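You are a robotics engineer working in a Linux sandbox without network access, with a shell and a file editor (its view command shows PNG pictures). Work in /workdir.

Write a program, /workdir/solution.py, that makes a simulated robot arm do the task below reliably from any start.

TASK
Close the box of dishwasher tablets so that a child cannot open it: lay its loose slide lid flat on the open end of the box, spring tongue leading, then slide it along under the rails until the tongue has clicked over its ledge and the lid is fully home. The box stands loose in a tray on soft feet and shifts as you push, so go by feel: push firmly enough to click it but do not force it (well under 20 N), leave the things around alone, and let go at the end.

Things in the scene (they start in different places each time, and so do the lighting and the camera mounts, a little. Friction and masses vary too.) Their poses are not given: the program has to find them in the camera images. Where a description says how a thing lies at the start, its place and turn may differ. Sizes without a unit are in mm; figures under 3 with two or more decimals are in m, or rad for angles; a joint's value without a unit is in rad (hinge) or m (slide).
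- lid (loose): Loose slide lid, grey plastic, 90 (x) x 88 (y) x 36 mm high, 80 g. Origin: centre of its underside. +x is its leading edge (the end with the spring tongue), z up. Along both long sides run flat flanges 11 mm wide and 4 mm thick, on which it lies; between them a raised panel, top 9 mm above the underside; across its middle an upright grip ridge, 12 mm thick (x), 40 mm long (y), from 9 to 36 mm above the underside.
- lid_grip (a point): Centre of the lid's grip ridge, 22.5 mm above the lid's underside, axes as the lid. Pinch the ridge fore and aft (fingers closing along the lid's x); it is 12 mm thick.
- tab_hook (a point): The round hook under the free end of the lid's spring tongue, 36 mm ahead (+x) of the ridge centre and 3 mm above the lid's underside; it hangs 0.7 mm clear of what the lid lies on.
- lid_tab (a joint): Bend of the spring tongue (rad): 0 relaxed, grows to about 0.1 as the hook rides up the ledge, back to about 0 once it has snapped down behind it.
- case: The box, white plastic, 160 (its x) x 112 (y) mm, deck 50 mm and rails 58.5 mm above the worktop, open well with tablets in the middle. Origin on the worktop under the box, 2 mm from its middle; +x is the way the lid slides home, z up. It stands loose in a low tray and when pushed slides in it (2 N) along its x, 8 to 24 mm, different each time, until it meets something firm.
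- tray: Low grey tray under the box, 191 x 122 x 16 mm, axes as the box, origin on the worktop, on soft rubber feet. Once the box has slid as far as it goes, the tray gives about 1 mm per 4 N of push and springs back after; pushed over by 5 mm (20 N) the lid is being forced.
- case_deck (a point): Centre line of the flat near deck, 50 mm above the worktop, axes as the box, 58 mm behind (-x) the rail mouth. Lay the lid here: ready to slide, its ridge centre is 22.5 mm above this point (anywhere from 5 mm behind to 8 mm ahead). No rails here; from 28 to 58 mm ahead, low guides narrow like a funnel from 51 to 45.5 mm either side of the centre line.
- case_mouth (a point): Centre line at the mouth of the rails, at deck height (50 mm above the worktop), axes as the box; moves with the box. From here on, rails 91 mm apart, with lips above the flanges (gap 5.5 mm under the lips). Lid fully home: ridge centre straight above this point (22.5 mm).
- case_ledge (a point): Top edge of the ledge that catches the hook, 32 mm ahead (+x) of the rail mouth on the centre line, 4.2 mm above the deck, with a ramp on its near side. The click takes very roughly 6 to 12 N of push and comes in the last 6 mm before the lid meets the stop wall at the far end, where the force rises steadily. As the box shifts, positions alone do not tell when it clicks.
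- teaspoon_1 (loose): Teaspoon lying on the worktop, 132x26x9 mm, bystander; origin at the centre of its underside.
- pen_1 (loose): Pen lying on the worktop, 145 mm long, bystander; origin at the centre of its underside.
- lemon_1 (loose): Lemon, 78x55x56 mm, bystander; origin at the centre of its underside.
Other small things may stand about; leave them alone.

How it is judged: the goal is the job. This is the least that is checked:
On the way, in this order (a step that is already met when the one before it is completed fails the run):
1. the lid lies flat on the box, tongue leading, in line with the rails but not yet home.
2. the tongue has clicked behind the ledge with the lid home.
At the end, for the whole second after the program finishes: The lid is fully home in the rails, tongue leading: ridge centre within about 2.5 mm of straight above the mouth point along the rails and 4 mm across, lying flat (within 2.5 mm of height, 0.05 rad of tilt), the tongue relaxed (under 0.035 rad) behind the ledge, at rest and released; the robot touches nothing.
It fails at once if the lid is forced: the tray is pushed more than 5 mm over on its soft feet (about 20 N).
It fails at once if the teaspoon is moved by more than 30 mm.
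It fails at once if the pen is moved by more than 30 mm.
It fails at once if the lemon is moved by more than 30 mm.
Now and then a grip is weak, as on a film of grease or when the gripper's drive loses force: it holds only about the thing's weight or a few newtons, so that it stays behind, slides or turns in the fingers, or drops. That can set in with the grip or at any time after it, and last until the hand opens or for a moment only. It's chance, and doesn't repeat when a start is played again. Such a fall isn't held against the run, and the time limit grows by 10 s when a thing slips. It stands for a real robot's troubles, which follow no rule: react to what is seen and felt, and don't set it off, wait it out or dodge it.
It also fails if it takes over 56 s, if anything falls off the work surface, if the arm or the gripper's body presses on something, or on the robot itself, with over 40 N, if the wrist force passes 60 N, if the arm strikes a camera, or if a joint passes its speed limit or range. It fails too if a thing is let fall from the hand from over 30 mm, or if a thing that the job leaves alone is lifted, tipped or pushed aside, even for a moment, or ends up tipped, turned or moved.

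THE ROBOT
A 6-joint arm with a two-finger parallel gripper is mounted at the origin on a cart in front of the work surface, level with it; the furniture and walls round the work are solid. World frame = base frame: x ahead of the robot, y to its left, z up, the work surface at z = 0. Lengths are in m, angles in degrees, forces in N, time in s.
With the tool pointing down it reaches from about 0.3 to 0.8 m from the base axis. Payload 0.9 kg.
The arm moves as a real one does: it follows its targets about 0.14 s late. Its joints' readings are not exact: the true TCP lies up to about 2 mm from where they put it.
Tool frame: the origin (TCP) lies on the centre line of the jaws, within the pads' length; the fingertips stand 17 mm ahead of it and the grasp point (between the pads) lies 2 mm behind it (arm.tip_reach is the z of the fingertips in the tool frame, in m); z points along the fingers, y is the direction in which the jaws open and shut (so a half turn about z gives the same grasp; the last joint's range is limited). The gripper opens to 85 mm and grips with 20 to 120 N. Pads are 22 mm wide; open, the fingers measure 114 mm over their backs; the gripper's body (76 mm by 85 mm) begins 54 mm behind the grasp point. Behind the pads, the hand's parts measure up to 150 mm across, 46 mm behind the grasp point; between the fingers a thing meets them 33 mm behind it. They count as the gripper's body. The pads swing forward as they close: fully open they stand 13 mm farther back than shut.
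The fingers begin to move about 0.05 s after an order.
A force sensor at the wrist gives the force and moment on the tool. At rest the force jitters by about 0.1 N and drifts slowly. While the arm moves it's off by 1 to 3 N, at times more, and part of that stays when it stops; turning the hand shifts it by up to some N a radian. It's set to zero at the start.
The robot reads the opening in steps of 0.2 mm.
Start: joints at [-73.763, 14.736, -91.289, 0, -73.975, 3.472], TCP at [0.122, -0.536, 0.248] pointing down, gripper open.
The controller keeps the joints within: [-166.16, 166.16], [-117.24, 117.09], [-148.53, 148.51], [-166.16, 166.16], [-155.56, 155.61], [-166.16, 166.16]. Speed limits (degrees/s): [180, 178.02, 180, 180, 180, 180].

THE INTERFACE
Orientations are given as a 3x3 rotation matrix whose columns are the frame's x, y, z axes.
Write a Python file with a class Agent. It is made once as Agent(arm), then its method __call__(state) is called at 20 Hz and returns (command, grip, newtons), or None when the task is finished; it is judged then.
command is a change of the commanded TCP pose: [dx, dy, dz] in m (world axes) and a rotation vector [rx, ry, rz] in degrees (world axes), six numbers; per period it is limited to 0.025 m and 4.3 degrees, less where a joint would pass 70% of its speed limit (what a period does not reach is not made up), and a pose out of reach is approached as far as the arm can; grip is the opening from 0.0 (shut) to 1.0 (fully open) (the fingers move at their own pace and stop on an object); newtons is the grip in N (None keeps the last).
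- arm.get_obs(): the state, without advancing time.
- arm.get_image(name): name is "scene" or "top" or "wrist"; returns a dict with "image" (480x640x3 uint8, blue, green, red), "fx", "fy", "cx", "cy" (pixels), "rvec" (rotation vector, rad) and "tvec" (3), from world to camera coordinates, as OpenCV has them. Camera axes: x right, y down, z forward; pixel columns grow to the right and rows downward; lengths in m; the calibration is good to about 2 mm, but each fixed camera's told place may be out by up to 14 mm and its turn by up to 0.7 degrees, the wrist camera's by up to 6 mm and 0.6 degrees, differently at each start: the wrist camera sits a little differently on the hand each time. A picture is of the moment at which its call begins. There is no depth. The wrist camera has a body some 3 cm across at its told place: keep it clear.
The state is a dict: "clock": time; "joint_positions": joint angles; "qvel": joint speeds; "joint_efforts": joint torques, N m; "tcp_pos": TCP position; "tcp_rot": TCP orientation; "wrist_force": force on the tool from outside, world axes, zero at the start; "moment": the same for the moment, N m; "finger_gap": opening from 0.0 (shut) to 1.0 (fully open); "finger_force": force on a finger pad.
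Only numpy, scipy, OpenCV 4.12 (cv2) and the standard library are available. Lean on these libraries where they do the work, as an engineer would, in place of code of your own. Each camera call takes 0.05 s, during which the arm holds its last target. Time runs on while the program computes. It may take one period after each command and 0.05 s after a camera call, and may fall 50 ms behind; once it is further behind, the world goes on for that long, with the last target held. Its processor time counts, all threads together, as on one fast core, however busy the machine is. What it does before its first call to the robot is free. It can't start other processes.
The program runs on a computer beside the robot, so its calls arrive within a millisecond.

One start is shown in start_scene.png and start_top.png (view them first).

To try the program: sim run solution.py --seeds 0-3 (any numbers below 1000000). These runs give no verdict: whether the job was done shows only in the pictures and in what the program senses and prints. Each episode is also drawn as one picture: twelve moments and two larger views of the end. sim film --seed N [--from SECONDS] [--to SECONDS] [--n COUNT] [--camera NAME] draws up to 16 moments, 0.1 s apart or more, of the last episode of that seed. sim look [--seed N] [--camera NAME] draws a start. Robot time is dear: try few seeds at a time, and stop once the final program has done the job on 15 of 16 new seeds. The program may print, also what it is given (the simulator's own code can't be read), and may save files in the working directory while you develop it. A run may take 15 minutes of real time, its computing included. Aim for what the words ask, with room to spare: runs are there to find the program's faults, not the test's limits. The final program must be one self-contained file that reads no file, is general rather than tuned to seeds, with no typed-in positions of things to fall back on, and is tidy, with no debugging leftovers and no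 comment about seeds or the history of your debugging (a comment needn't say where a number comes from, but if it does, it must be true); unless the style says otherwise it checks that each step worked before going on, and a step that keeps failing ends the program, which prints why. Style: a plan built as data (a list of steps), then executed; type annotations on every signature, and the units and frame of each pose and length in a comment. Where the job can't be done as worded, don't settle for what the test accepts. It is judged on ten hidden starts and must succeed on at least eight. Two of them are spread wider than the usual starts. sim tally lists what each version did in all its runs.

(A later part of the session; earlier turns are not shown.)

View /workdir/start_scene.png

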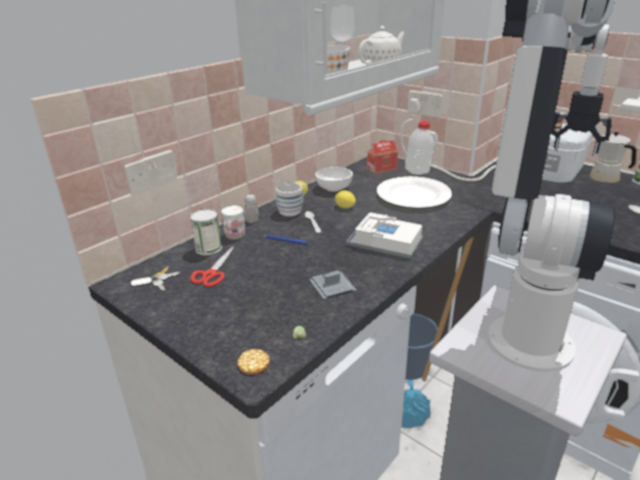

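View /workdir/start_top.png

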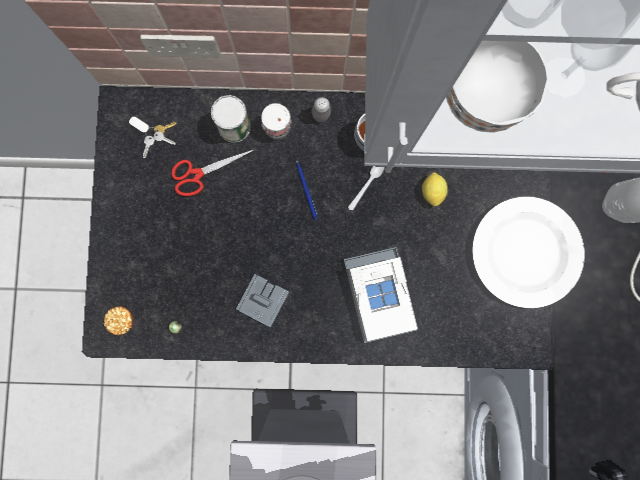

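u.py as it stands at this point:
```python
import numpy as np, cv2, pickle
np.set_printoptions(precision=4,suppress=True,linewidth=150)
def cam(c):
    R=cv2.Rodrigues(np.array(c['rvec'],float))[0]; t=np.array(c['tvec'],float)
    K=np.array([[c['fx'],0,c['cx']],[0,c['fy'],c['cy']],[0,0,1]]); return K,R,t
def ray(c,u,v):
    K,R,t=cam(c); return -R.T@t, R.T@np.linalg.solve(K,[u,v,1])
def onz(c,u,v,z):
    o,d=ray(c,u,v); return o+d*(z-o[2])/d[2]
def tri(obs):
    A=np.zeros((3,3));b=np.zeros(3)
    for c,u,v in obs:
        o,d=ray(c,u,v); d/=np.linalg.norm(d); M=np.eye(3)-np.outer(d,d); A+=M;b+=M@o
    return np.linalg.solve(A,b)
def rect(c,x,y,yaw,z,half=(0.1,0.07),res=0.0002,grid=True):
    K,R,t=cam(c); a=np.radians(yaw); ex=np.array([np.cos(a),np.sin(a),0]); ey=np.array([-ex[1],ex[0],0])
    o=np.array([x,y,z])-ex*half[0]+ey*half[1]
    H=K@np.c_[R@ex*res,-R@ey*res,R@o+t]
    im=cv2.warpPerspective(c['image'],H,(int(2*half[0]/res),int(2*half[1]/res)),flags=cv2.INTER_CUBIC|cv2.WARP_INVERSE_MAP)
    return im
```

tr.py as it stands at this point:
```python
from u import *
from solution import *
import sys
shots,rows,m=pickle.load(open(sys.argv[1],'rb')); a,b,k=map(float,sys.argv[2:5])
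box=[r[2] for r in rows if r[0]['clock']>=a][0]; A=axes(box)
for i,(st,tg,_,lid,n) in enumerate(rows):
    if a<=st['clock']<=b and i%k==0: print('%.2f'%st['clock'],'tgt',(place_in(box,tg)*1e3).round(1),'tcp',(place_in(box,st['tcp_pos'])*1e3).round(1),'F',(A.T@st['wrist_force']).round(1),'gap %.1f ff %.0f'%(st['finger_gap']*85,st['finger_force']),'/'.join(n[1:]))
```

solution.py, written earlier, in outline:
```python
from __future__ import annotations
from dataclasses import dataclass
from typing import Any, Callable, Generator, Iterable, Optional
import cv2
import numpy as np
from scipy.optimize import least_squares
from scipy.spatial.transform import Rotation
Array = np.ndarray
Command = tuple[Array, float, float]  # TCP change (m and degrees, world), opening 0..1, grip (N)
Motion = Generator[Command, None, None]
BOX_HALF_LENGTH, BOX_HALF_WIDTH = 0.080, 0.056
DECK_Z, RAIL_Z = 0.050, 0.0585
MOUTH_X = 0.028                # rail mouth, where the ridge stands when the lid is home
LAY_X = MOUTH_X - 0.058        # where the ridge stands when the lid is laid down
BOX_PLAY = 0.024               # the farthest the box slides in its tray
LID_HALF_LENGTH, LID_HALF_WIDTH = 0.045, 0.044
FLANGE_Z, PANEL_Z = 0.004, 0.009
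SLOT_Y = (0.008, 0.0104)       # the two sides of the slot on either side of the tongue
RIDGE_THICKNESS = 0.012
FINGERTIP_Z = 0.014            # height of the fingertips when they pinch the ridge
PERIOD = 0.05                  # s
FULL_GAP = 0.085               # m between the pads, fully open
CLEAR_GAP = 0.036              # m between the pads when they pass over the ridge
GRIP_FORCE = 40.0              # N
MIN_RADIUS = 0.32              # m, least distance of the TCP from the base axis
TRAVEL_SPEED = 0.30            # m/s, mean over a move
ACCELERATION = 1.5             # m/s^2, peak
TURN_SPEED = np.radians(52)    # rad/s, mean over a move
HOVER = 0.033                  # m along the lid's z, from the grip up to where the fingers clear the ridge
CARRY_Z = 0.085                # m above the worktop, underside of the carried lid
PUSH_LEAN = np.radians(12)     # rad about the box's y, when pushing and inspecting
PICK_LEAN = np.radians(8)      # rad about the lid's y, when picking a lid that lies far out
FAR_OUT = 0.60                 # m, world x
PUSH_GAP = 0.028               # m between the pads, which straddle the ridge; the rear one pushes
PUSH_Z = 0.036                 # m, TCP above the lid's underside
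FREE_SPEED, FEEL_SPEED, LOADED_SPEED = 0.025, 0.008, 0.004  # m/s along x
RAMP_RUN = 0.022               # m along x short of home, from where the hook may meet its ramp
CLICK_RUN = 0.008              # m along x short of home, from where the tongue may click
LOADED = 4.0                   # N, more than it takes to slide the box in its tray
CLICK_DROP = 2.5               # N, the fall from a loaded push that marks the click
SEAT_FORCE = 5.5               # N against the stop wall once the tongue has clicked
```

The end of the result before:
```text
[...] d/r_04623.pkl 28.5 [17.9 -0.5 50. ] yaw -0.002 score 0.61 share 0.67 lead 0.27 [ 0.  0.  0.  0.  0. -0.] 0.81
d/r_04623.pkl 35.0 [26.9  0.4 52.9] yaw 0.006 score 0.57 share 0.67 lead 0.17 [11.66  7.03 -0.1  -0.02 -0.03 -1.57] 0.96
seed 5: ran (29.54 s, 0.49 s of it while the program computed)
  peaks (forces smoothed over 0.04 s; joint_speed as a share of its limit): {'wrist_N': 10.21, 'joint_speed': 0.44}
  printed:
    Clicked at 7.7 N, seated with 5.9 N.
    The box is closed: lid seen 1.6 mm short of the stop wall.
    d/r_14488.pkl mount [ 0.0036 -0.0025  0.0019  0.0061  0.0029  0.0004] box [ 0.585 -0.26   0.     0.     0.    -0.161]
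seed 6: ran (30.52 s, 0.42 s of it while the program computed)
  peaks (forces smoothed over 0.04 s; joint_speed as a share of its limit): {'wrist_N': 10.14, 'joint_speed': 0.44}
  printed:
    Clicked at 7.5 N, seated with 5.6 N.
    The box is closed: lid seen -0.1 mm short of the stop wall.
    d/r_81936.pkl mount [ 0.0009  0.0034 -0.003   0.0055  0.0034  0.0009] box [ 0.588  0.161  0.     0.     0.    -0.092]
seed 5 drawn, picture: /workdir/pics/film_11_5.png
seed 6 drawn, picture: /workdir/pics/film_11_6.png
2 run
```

```bash
cd /workdir; cp d/r_04623.pkl d/s2.pkl; cat > ov.py <<'E'
from u import *
from solution import *
import sys
tiles=[]
for f in sys.argv[1:]:
  shots,rows,m=pickle.load(open(f,'rb'))
  for n,st,c in shots[4:]:
    if n!='wrist': continue
    r=([r for r in rows if r[0]['clock']>st['clock']]+rows[-1:])[0]; box,lid=r[2],r[3]; v=View(c)
    if lid[2]<.02: continue
    cell=.0003; h=290; pl=shifted(box,z=.0585)
    im=v.plan(v.colour,pl,m,h,cell); P=v.projection(pl,m); H=np.linalg.inv(P[:,[0,1,3]])
    for o,p,col in((LID_OUTLINE,lid,(0,0,255)),(BOX_OUTLINE,box,(0,200,0))):
      Q=v.projection(p,m); q=(o.centres@Q[:,:3].T+Q[:,3])@H.T; q=q[:,:2]/q[:,2:]/cell+h
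      for x in q: cv2.circle(im,tuple(np.rint(x).astype(int)),2,col,-1)
    im=im[80:-80].copy(); cv2.putText(im,f'{f} {place_in(box,lid)[0]*1e3:.1f}',(5,15),0,.5,(0,255,255))
    tiles.append(im)
while len(tiles)%3: tiles.append(tiles[0]*0)
cv2.imwrite('m1.png',np.vstack([np.hstack(tiles[i:i+3]) for i in range(0,len(tiles),3)]))
E
python3 ov.py d/s2.pkl d/r_14488.pkl d/r_81936.pkl; python3 tr.py d/r_14488.pkl 19 27.5 2;  python3 tr.py d/r_81936.pkl 10.5 13.5 2; python3 tr.py d/r_81936.pkl 15.5 18 2
```

View /workdir/m1.png

```text
19.03 tgt [-23.8   0.   86. ] tcp [-23.9  -0.3  86.3] F [ 0.3 -1.4  0.2] gap 28.0 ff 0 push/feel_for_click/force_at_rest
19.13 tgt [-21.3  -0.   86. ] tcp [-23.9  -0.3  86.3] F [ 0.2 -1.5  0. ] gap 28.0 ff 0 push/feel_for_click
19.23 tgt [-18.8   0.   86. ] tcp [-24.   -0.1  85.8] F [ 0.2 -1.4  0.1] gap 28.0 ff 0 push/feel_for_click
19.33 tgt [-16.3   0.   86. ] tcp [-21.9   0.1  85.4] F [-0.  -1.6 -0.3] gap 28.0 ff 0 push/feel_for_click
19.43 tgt [-13.8  -0.   86. ] tcp [-18.5  -0.   85.8] F [ 0.5 -1.7  0.3] gap 28.0 ff 0 push/feel_for_click
19.53 tgt [-11.3  -0.   86. ] tcp [-15.9   0.1  86. ] F [ 0.1 -1.6 -0.5] gap 28.0 ff 0 push/feel_for_click
19.63 tgt [-8.8  0.  86. ] tcp [-13.3   0.1  86.1] F [-0.  -0.9 -0.5] gap 28.0 ff 0 push/feel_for_click
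19.73 tgt [-6.3  0.  86. ] tcp [-10.7   0.2  86.2] F [-0.1 -1.3  0.1] gap 28.0 ff 0 push/feel_for_click
19.83 tgt [-3.8  0.1 86. ] tcp [-8.1  0.2 86.3] F [-0.1 -1.4 -0.1] gap 28.0 ff 0 push/feel_for_click
19.93 tgt [-1.3  0.1 85.9] tcp [-5.6  0.  86.4] F [ 0.3 -1.7 -0.2] gap 28.0 ff 0 push/feel_for_click
20.03 tgt [ 1.2  0.  85.9] tcp [-3.1 -0.  86.4] F [ 0.1 -1.9 -0. ] gap 28.0 ff 0 push/feel_for_click
20.13 tgt [ 3.7  0.  85.9] tcp [-0.6 -0.1 86.4] F [-0.1 -1.6 -0.2] gap 28.0 ff 0 push/feel_for_click
20.23 tgt [ 6.2  0.  85.9] tcp [ 1.9 -0.2 86.5] F [ 0.1 -1.4 -0.3] gap 28.0 ff 0 push/feel_for_click
20.33 tgt [ 8.7  0.  85.9] tcp [ 4.4 -0.2 86.5] F [ 0.1 -1.6 -0.4] gap 28.0 ff 0 push/feel_for_click
20.43 tgt [11.2  0.  85.9] tcp [ 6.9 -0.2 86.5] F [-0.2 -1.5 -0.4] gap 28.0 ff 0 push/feel_for_click
20.53 tgt [13.7  0.  85.9] tcp [ 9.4 -0.2 86.4] F [-0.1 -1.6 -0. ] gap 28.0 ff 0 push/feel_for_click
20.63 tgt [14.5  0.  85.9] tcp [11.9 -0.2 86.4] F [-0.1 -1.4 -0.2] gap 28.0 ff 0 push/feel_for_click
20.73 tgt [15.3  0.  85.9] tcp [13.8 -0.2 86.4] F [-0.1 -1.9 -0. ] gap 28.0 ff 0 push/feel_for_click
20.83 tgt [16.1  0.  85.9] tcp [14.7 -0.2 86.4] F [-0.3 -1.5  0.2] gap 28.0 ff 0 push/feel_for_click
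20.93 tgt [16.9  0.  85.9] tcp [15.6 -0.2 86.4] F [ 0.1 -1.5 -0. ] gap 28.0 ff 0 push/feel_for_click
21.03 tgt [17.7  0.  85.9] tcp [16.4 -0.2 86.4] F [-0.1 -1.5  0.2] gap 28.0 ff 0 push/feel_for_click
21.13 tgt [18.5 -0.  85.9] tcp [17.2 -0.3 86.4] F [ 0.2 -1.8  0. ] gap 28.0 ff 0 push/feel_for_click
21.23 tgt [19.3 -0.  85.9] tcp [18.  -0.3 86.4] F [ 0.2 -1.5 -0. ] gap 28.0 ff 0 push/feel_for_click
21.33 tgt [20.1  0.  85.9] tcp [18.8 -0.3 86.4] F [ 0.3 -1.2  0.3] gap 28.0 ff 0 push/feel_for_click
21.43 tgt [20.9  0.  85.9] tcp [19.6 -0.3 86.4] F [ 0.1 -1.6 -0. ] gap 28.0 ff 0 push/feel_for_click
21.53 tgt [21.7  0.  85.9] tcp [20.4 -0.3 86.4] F [-0.1 -1.4 -0.1] gap 28.0 ff 0 push/feel_for_click
21.63 tgt [22.5  0.  85.9] tcp [21.2 -0.3 86.4] F [ 0.  -1.5 -0. ] gap 28.0 ff 0 push/feel_for_click
21.73 tgt [23.3  0.  85.9] tcp [22.  -0.2 86.4] F [-0.1 -1.4 -0. ] gap 28.0 ff 0 push/feel_for_click
21.83 tgt [24.1  0.  85.9] tcp [22.8 -0.2 86.4] F [ 0.3 -1.2 -0. ] gap 28.0 ff 0 push/feel_for_click
21.93 tgt [24.9  0.1 85.9] tcp [23.6 -0.2 86.4] F [-0.1 -1.4  0.1] gap 28.0 ff 0 push/feel_for_click
22.03 tgt [25.7  0.1 85.9] tcp [24.4 -0.2 86.4] F [-0.2 -1.6  0.2] gap 28.0 ff 0 push/feel_for_click
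22.13 tgt [26.5  0.1 85.9] tcp [25.2 -0.2 86.4] F [-0.3 -1.3 -0.1] gap 28.0 ff 0 push/feel_for_click
22.23 tgt [27.3  0.1 85.9] tcp [26.  -0.2 86.4] F [-0.1 -1.2  0. ] gap 28.0 ff 0 push/feel_for_click
22.33 tgt [28.1  0.1 85.9] tcp [26.8 -0.2 86.4] F [-0.3 -1.2  0.1] gap 28.0 ff 0 push/feel_for_click
22.43 tgt [28.9  0.1 85.9] tcp [27.5 -0.2 86.4] F [-0.6 -1.3  0.6] gap 28.0 ff 0 push/feel_for_click
22.53 tgt [29.7  0.1 85.9] tcp [28.3 -0.2 86.4] F [-1.  -1.7  0.7] gap 28.0 ff 1 push/feel_for_click
22.63 tgt [30.5  0.1 85.9] tcp [29.1 -0.2 86.4] F [-1.  -1.6  0.7] gap 28.0 ff 1 push/feel_for_click
22.73 tgt [31.3  0.1 85.9] tcp [29.9 -0.2 86.4] F [-1.  -1.4  0.7] gap 28.0 ff 1 push/feel_for_click
22.83 tgt [32.1  0.1 85.9] tcp [30.8 -0.1 86.4] F [-1.2 -1.7  0.6] gap 28.0 ff 1 push/feel_for_click
22.93 tgt [32.9  0.1 85.9] tcp [31.6 -0.1 86.4] F [-1.2 -1.4  0.5] gap 28.0 ff 1 push/feel_for_click
23.03 tgt [33.7  0.1 86. ] tcp [32.2 -0.1 86.4] F [-1.9 -1.5  1.2] gap 28.0 ff 1 push/feel_for_click
23.13 tgt [34.5  0.1 86. ] tcp [33.  -0.1 86.4] F [-2.2 -1.5  0.9] gap 28.0 ff 1 push/feel_for_click
23.23 tgt [35.3  0.1 86. ] tcp [33.8 -0.1 86.4] F [-2.2 -1.6  0.9] gap 28.0 ff 1 push/feel_for_click
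23.33 tgt [36.1  0.1 86. ] tcp [34.7 -0.1 86.4] F [-2.1 -1.3  0.9] gap 28.0 ff 1 push/feel_for_click
23.43 tgt [36.9  0.1 86. ] tcp [35.5 -0.1 86.4] F [-1.7 -1.5  0.6] gap 28.0 ff 1 push/feel_for_click
23.53 tgt [37.7  0.2 86. ] tcp [36.3 -0.1 86.4] F [-2.1 -1.2  0.4] gap 28.0 ff 1 push/feel_for_click
23.63 tgt [38.5  0.1 86. ] tcp [37.1 -0.1 86.5] F [-2.4 -1.7  0.2] gap 28.0 ff 1 push/feel_for_click
23.73 tgt [39.3  0.1 86. ] tcp [37.9 -0.1 86.5] F [-2.4 -1.6 -0.1] gap 28.0 ff 1 push/feel_for_click
23.83 tgt [40.1  0.1 86. ] tcp [38.7 -0.1 86.5] F [-1.8 -1.3 -0.1] gap 28.0 ff 1 push/feel_for_click
23.93 tgt [40.9  0.2 86. ] tcp [39.5 -0.1 86.5] F [-2.1 -1.5 -0. ] gap 28.0 ff 1 push/feel_for_click
24.03 tgt [41.7  0.2 86. ] tcp [40.3 -0.1 86.5] F [-2.3 -1.5 -0. ] gap 28.0 ff 1 push/feel_for_click
24.13 tgt [42.5  0.1 86. ] tcp [41.2 -0.1 86.5] F [-2.1 -1.8 -0.3] gap 28.0 ff 1 push/feel_for_click
24.23 tgt [43.3  0.1 86. ] tcp [41.7 -0.1 86.5] F [-3.3 -1.5  0.6] gap 28.0 ff 2 push/feel_for_click
24.33 tgt [43.7  0.1 86.1] tcp [42.3 -0.1 86.4] F [-4.6 -1.5  1.7] gap 28.0 ff 2 push/feel_for_click
24.43 tgt [44.1  0.1 86.1] tcp [42.8 -0.1 86.4] F [-5.4 -1.2  2.2] gap 28.0 ff 3 push/feel_for_click
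24.53 tgt [44.5  0.1 86.2] tcp [43.1 -0.2 86.4] F [-6.  -1.6  2.4] gap 28.0 ff 3 push/feel_for_click
24.63 tgt [44.9  0.1 86.2] tcp [43.4 -0.2 86.4] F [-6.1 -1.5  2.1] gap 28.0 ff 3 push/feel_for_click
24.73 tgt [45.3  0.1 86.3] tcp [43.6 -0.2 86.4] F [-6.7 -1.5  2.7] gap 28.0 ff 3 push/feel_for_click
24.83 tgt [45.7  0.1 86.3] tcp [43.9 -0.2 86.4] F [-7.4 -1.6  2.9] gap 28.0 ff 4 push/feel_for_click
24.93 tgt [46.3  0.1 86.4] tcp [44.6 -0.2 86.6] F [-3.2 -1.6  0.5] gap 28.0 ff 2 push/feel_for_click
25.03 tgt [47.1  0.1 86.4] tcp [45.5 -0.1 86.9] F [-2.5 -1.6  0.5] gap 28.0 ff 1 push/feel_for_click
25.13 tgt [47.9  0.1 86.4] tcp [46.4 -0.1 86.9] F [-2.5 -1.8  0.7] gap 28.0 ff 1 push/feel_for_click
25.23 tgt [48.7  0.1 86.4] tcp [47.6 -0.1 87.1] F [ 0.4 -1.6 -0.2] gap 28.0 ff 0 push/feel_for_click
25.33 tgt [49.5  0.1 86.4] tcp [48.9 -0.1 87.3] F [ 0.4 -1.4  0.2] gap 28.0 ff 0 push/feel_for_click
25.43 tgt [50.3  0.1 86.4] tcp [49.7 -0.2 87.3] F [-0.  -1.5  0.2] gap 28.0 ff 0 push/feel_for_click
25.53 tgt [51.1  0.1 86.4] tcp [50.6 -0.2 87.2] F [-0.8 -1.5  0.4] gap 28.0 ff 0 push/feel_for_click
25.63 tgt [51.9  0.1 86.4] tcp [50.9 -0.2 87. ] F [-1.1 -1.7  0.4] gap 28.0 ff 1 push/feel_for_click
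25.73 tgt [52.7  0.1 86.4] tcp [51.3 -0.2 86.9] F [-2.3 -1.5  1.5] gap 28.0 ff 1 push/feel_for_click
25.83 tgt [53.3  0.1 86.5] tcp [51.8 -0.2 86.8] F [-3.8 -1.7  2.2] gap 28.0 ff 2 push/feel_for_click
25.93 tgt [53.2  0.1 86.5] tcp [52.3 -0.2 86.8] F [-5.5 -1.5  3.3] gap 28.0 ff 3 push/glide
26.03 tgt [51.3  0.1 86.5] tcp [52.5 -0.2 86.7] F [-5.9 -1.5  3.7] gap 28.0 ff 3 push/glide
26.13 tgt [48.7  0.1 86.5] tcp [52.5 -0.2 86.7] F [-5.7 -1.4  3. ] gap 28.0 ff 3 push/glide
26.23 tgt [46.8  0.1 86.5] tcp [51.6  0.  85.9] F [-2.1 -1.4  1.2] gap 28.0 ff 1 push/glide
26.33 tgt [46.5  0.1 86.5] tcp [49.8  0.4 85.2] F [ 0.4 -1.4 -0.2] gap 28.0 ff 0 push/wait
26.43 tgt [46.5  0.1 86.5] tcp [48.   0.7 86. ] F [ 0.1 -1.4 -0.4] gap 28.0 ff 0 push/wait
26.53 tgt [46.5  0.1 86.5] tcp [47.5  0.8 86.8] F [ 0.4 -1.4 -0.1] gap 28.0 ff 0 check_home/inspect/let_go/set_gap/wait
26.63 tgt [46.5  0.1 86.5] tcp [47.3  0.9 87. ] F [ 0.3 -1.4 -0.1] gap 33.9 ff 0 check_home/inspect/let_go/set_gap/wait
26.73 tgt [46.5  0.1 86.5] tcp [47.1  0.9 87. ] F [ 0.4 -1.3 -0. ] gap 36.0 ff 0 check_home/inspect/let_go/set_gap/wait
26.83 tgt [45.4  0.1 91.8] tcp [46.9  0.5 87. ] F [ 0.2 -1.5 -0.1] gap 36.0 ff 0 check_home/inspect/let_go/glide
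26.93 tgt [ 43.1   0.1 102.8] tcp [46.9  0.  88.2] F [ 0.3 -1.4 -0.3] gap 36.0 ff 0 check_home/inspect/let_go/glide
27.03 tgt [ 41.1   0.1 111.9] tcp [45.2 -0.1 94.6] F [ 0.6 -1.3 -1.2] gap 36.0 ff 0 check_home/inspect/let_go/glide
27.13 tgt [ 39.8  -1.1 114.1] tcp [ 43.4  -0.1 105.5] F [ 0.7 -1.9  0.9] gap 36.0 ff 0 check_home/inspect/look_down/glide
27.23 tgt [ 32.5  -9.  118.6] tcp [ 42.3  -0.4 113.6] F [ 0.2 -1.2  0.9] gap 36.0 ff 0 check_home/inspect/look_down/glide
27.33 tgt [ 21.1 -21.4 125.6] tcp [ 38.4  -3.4 116.3] F [ 0.8 -0.2 -0.3] gap 36.0 ff 0 check_home/inspect/look_down/glide
27.43 tgt [  8.8 -34.6 133.2] tcp [ 29.5 -11.8 120. ] F [ 0.4 -0.5 -1. ] gap 36.0 ff 0 check_home/inspect/look_down/glide
10.57 tgt [  83.5 -309.5   32.7] tcp [  82.7 -309.7   32.4] F [-0.9 -2.1  0. ] gap 15.3 ff 0 pick/set_gap/wait
10.67 tgt [  83.5 -309.5   32.7] tcp [  83.5 -309.8   33.1] F [-4.4 -1.7  9.5] gap 12.5 ff 39 pick/set_gap/wait
10.77 tgt [  83.3 -309.5   37.3] tcp [  83.6 -309.8   33.2] F [-4.6 -1.7  9.7] gap 12.5 ff 39 pick/carry
10.87 tgt [  82.7 -309.5   49.1] tcp [  83.6 -309.8   33.3] F [-3.3 -1.8  9.4] gap 12.5 ff 39 pick/carry
10.97 tgt [  81.8 -309.4   65.4] tcp [  82.1 -309.6   37. ] F [-2.4 -2.4  0.7] gap 11.0 ff 39 pick/carry
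11.07 tgt [  80.9 -309.4   83. ] tcp [  81.  -309.4   48.6] F [-2.  -1.5 -1.7] gap 11.0 ff 39 pick/carry
11.17 tgt [  80.1 -309.4   99.2] tcp [  81.2 -309.3   67. ] F [ 0.6 -1.9 -0.7] gap 11.0 ff 39 pick/carry
11.27 tgt [  79.5 -309.4  111.1] tcp [  81.3 -309.2   86.2] F [-1.1 -2.7 -0.8] gap 11.0 ff 39 pick/carry
11.37 tgt [  79.2 -309.4  115.7] tcp [  80.8 -309.1  102.1] F [-1.1 -2.  -1.4] gap 11.0 ff 39 pick/carry
11.47 tgt [  78.1 -306.1  115.7] tcp [  80.3 -309.   112.5] F [-1.5 -1.9  0.6] gap 11.0 ff 39 lay/carry
11.57 tgt [  74.8 -296.8  115.7] tcp [  79.7 -308.5  115.9] F [-1.2 -2.4 -0.8] gap 11.0 ff 39 lay/carry
11.67 tgt [  69.7 -282.4  115.7] tcp [  79.4 -304.6  117.4] F [ 0.2 -2.9 -0.5] gap 11.0 ff 39 lay/carry
11.77 tgt [  63.1 -263.6  115.7] tcp [  75.1 -294.2  116.9] F [ 0.2 -2.5 -0.5] gap 11.0 ff 39 lay/carry
11.87 tgt [  55.2 -241.4  115.8] tcp [  69.  -278.5  116.4] F [ 0.4 -2.1 -0.7] gap 11.0 ff 39 lay/carry
11.97 tgt [  46.4 -216.4  115.8] tcp [  62.1 -258.7  116.6] F [-0.9 -3.5 -0.5] gap 11.0 ff 39 lay/carry
12.07 tgt [  36.9 -189.6  115.8] tcp [  54.2 -235.9  116.8] F [-1.6 -2.9 -0.8] gap 11.0 ff 39 lay/carry
12.17 tgt [  27.1 -161.7  115.8] tcp [  45.3 -210.6  116.9] F [-0.5 -1.4 -0.4] gap 11.0 ff 39 lay/carry
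12.27 tgt [  17.2 -133.6  115.9] tcp [  35.9 -183.6  117. ] F [-1.2 -2.6 -0.6] gap 11.0 ff 39 lay/carry
12.37 tgt [   7.5 -106.2  115.9] tcp [  26.1 -155.7  117.1] F [ 0.3 -2.6 -0.4] gap 11.0 ff 39 lay/carry
12.47 tgt [ -1.7 -80.2 115.9] tcp [  16.2 -127.8  117.2] F [-0.1 -1.4 -1.5] gap 11.0 ff 39 lay/carry
12.57 tgt [-10.1 -56.5 115.9] tcp [   6.7 -100.8  117.3] F [-1.2 -1.5 -0.9] gap 11.0 ff 39 lay/carry
12.67 tgt [-17.3 -35.9 116. ] tcp [ -2.6 -75.9 117.2] F [-1.9 -2.4 -0.3] gap 11.0 ff 39 lay/carry
12.77 tgt [-23.2 -19.2 116. ] tcp [-12.2 -53.7 117.1] F [-1.7 -2.4 -1.1] gap 11.0 ff 39 lay/carry
12.87 tgt [-27.5  -7.2 116. ] tcp [-19.5 -33.9 118.3] F [-3.1 -1.4 -0.4] gap 11.0 ff 39 lay/carry
12.97 tgt [-29.7  -0.8 116. ] tcp [-24.8 -17.8 118.7] F [-1.4 -2.  -0.8] gap 11.0 ff 39 lay/carry
13.07 tgt [-30.   0. 116.] tcp [-28.2  -6.8 118. ] F [-0.3 -2.  -1.3] gap 11.0 ff 39 lay/lower/force_at_rest/wait
13.17 tgt [-30.   0. 116.] tcp [-29.9  -1.8 117.1] F [-0.6 -1.1 -1.1] gap 11.0 ff 39 lay/lower/force_at_rest/wait
13.27 tgt [-30.   0. 116.] tcp [-30.   -0.9 116.8] F [-1. -2. -1.] gap 11.0 ff 39 lay/lower/force_at_rest
13.37 tgt [-30.   0. 116.] tcp [-30.   -0.8 116.7] F [-0.9 -2.1 -0.8] gap 11.0 ff 39 lay/lower/force_at_rest
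13.47 tgt [-30.    0.  114.3] tcp [-29.9  -0.7 116.6] F [-1.  -1.9 -0.9] gap 11.0 ff 39 lay/lower
15.57 tgt [-30.    0.   82.2] tcp [-29.9  -0.2  82. ] F [-2.  -2.2  2.6] gap 11.0 ff 40 check_laid/inspect/let_go/set_gap/wait
15.67 tgt [-30.    0.   82.2] tcp [-29.9  -0.1  82. ] F [-0.9 -1.6  0.6] gap 24.4 ff 0 check_laid/inspect/let_go/set_gap/wait
15.77 tgt [-30.    0.   82.2] tcp [-29.9  -0.1  82. ] F [-0.9 -1.9  0.3] gap 35.8 ff 0 check_laid/inspect/let_go/set_gap/wait
15.87 tgt [-30.    0.   83.6] tcp [-29.9  -0.1  82. ] F [-0.9 -1.8  0.2] gap 36.0 ff 0 check_laid/inspect/let_go/glide
15.97 tgt [-30.    0.   92.3] tcp [-29.9  -0.1  82. ] F [-0.9 -1.8  0.4] gap 36.0 ff 0 check_laid/inspect/let_go/glide
16.07 tgt [-30.    0.  103.9] tcp [-31.7  -1.   83.2] F [-1.5 -1.4 -0.5] gap 36.0 ff 0 check_laid/inspect/let_go/glide
16.17 tgt [-30.    0.  112.6] tcp [-32.8  -1.5  91.6] F [-2.  -2.4 -0.7] gap 36.0 ff 0 check_laid/inspect/let_go/glide
16.27 tgt [-29.3  -1.4 114.8] tcp [-31.   -0.7 104.4] F [-0.4 -2.4 -0.1] gap 36.0 ff 0 check_laid/inspect/look_down/glide
16.37 tgt [-24.6 -10.7 120. ] tcp [-29.8  -0.1 112.7] F [-0.8 -1.9  0.6] gap 36.0 ff 0 check_laid/inspect/look_down/glide
16.47 tgt [-17.5 -24.8 127.9] tcp [-27.4  -1.8 117.4] F [-0.5 -0.5 -0.2] gap 36.0 ff 0 check_laid/inspect/look_down/glide
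16.57 tgt [-10.3 -38.9 135.8] tcp [-22.6 -11.6 122.6] F [ 0.5 -1.7 -0.7] gap 36.0 ff 0 check_laid/inspect/look_down/glide
16.67 tgt [ -5.6 -48.2 141. ] tcp [-15.8 -25.2 130.6] F [ 0.3 -2.5  0.1] gap 36.0 ff 0 check_laid/inspect/look_down/glide
16.77 tgt [ -4.9 -49.6 141.8] tcp [ -9.5 -37.9 138.6] F [-0.5 -2.8 -0.9] gap 36.0 ff 0 check_laid/inspect/look_down/look/wait
16.87 tgt [ -4.9 -49.6 141.8] tcp [ -5.9 -45.5 143.4] F [-0.8 -1.7  0.9] gap 36.0 ff 0 check_laid/inspect/look_down/look/wait
16.97 tgt [ -4.9 -49.6 141.8] tcp [ -4.9 -47.9 143.6] F [-0.9 -2.1  0. ] gap 36.0 ff 0 check_laid/inspect/look_down/look/wait
17.07 tgt [ -4.9 -49.6 141.8] tcp [ -4.8 -48.6 143. ] F [-1.  -1.9 -0. ] gap 36.0 ff 0 check_laid/inspect/look_down/look/wait
17.17 tgt [ -4.9 -49.6 141.8] tcp [ -4.8 -49.  142.7] F [-1.  -1.6 -0.1] gap 36.0 ff 0 check_laid/inspect/look_down/look/wait
17.37 tgt [ -7.7 -45.2 139.7] tcp [ -4.8 -49.5 142.4] F [-1.1 -1.8  0. ] gap 36.0 ff 0 push/straddle/glide
17.47 tgt [-14.7 -34.5 134.7] tcp [ -5.1 -49.7 141.9] F [-0.4 -2.3 -0.1] gap 28.0 ff 0 push/straddle/glide
17.57 tgt [-23.4 -21.1 128.4] tcp [ -8.5 -45.1 139. ] F [ 0.6 -2.5 -0.5] gap 28.0 ff 0 push/straddle/glide
17.67 tgt [-31.5  -8.7 122.6] tcp [-15.8 -33.7 134.1] F [-1.4 -1.7 -1.1] gap 28.0 ff 0 push/straddle/glide
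17.77 tgt [-36.7  -0.7 118.8] tcp [-24.1 -20.2 129.1] F [-0.4 -1.2  0.3] gap 28.0 ff 0 push/straddle/glide
17.87 tgt [-37.5   0.5 118.3] tcp [-31.4  -8.5 124.8] F [-0.5 -1.5 -0.1] gap 28.0 ff 0 push/straddle/lower/force_at_rest/wait
17.97 tgt [-37.5   0.5 118.3] tcp [-35.8  -1.7 121.4] F [-1.4 -1.7  0. ] gap 28.0 ff 0 push/straddle/lower/force_at_rest/wait
```

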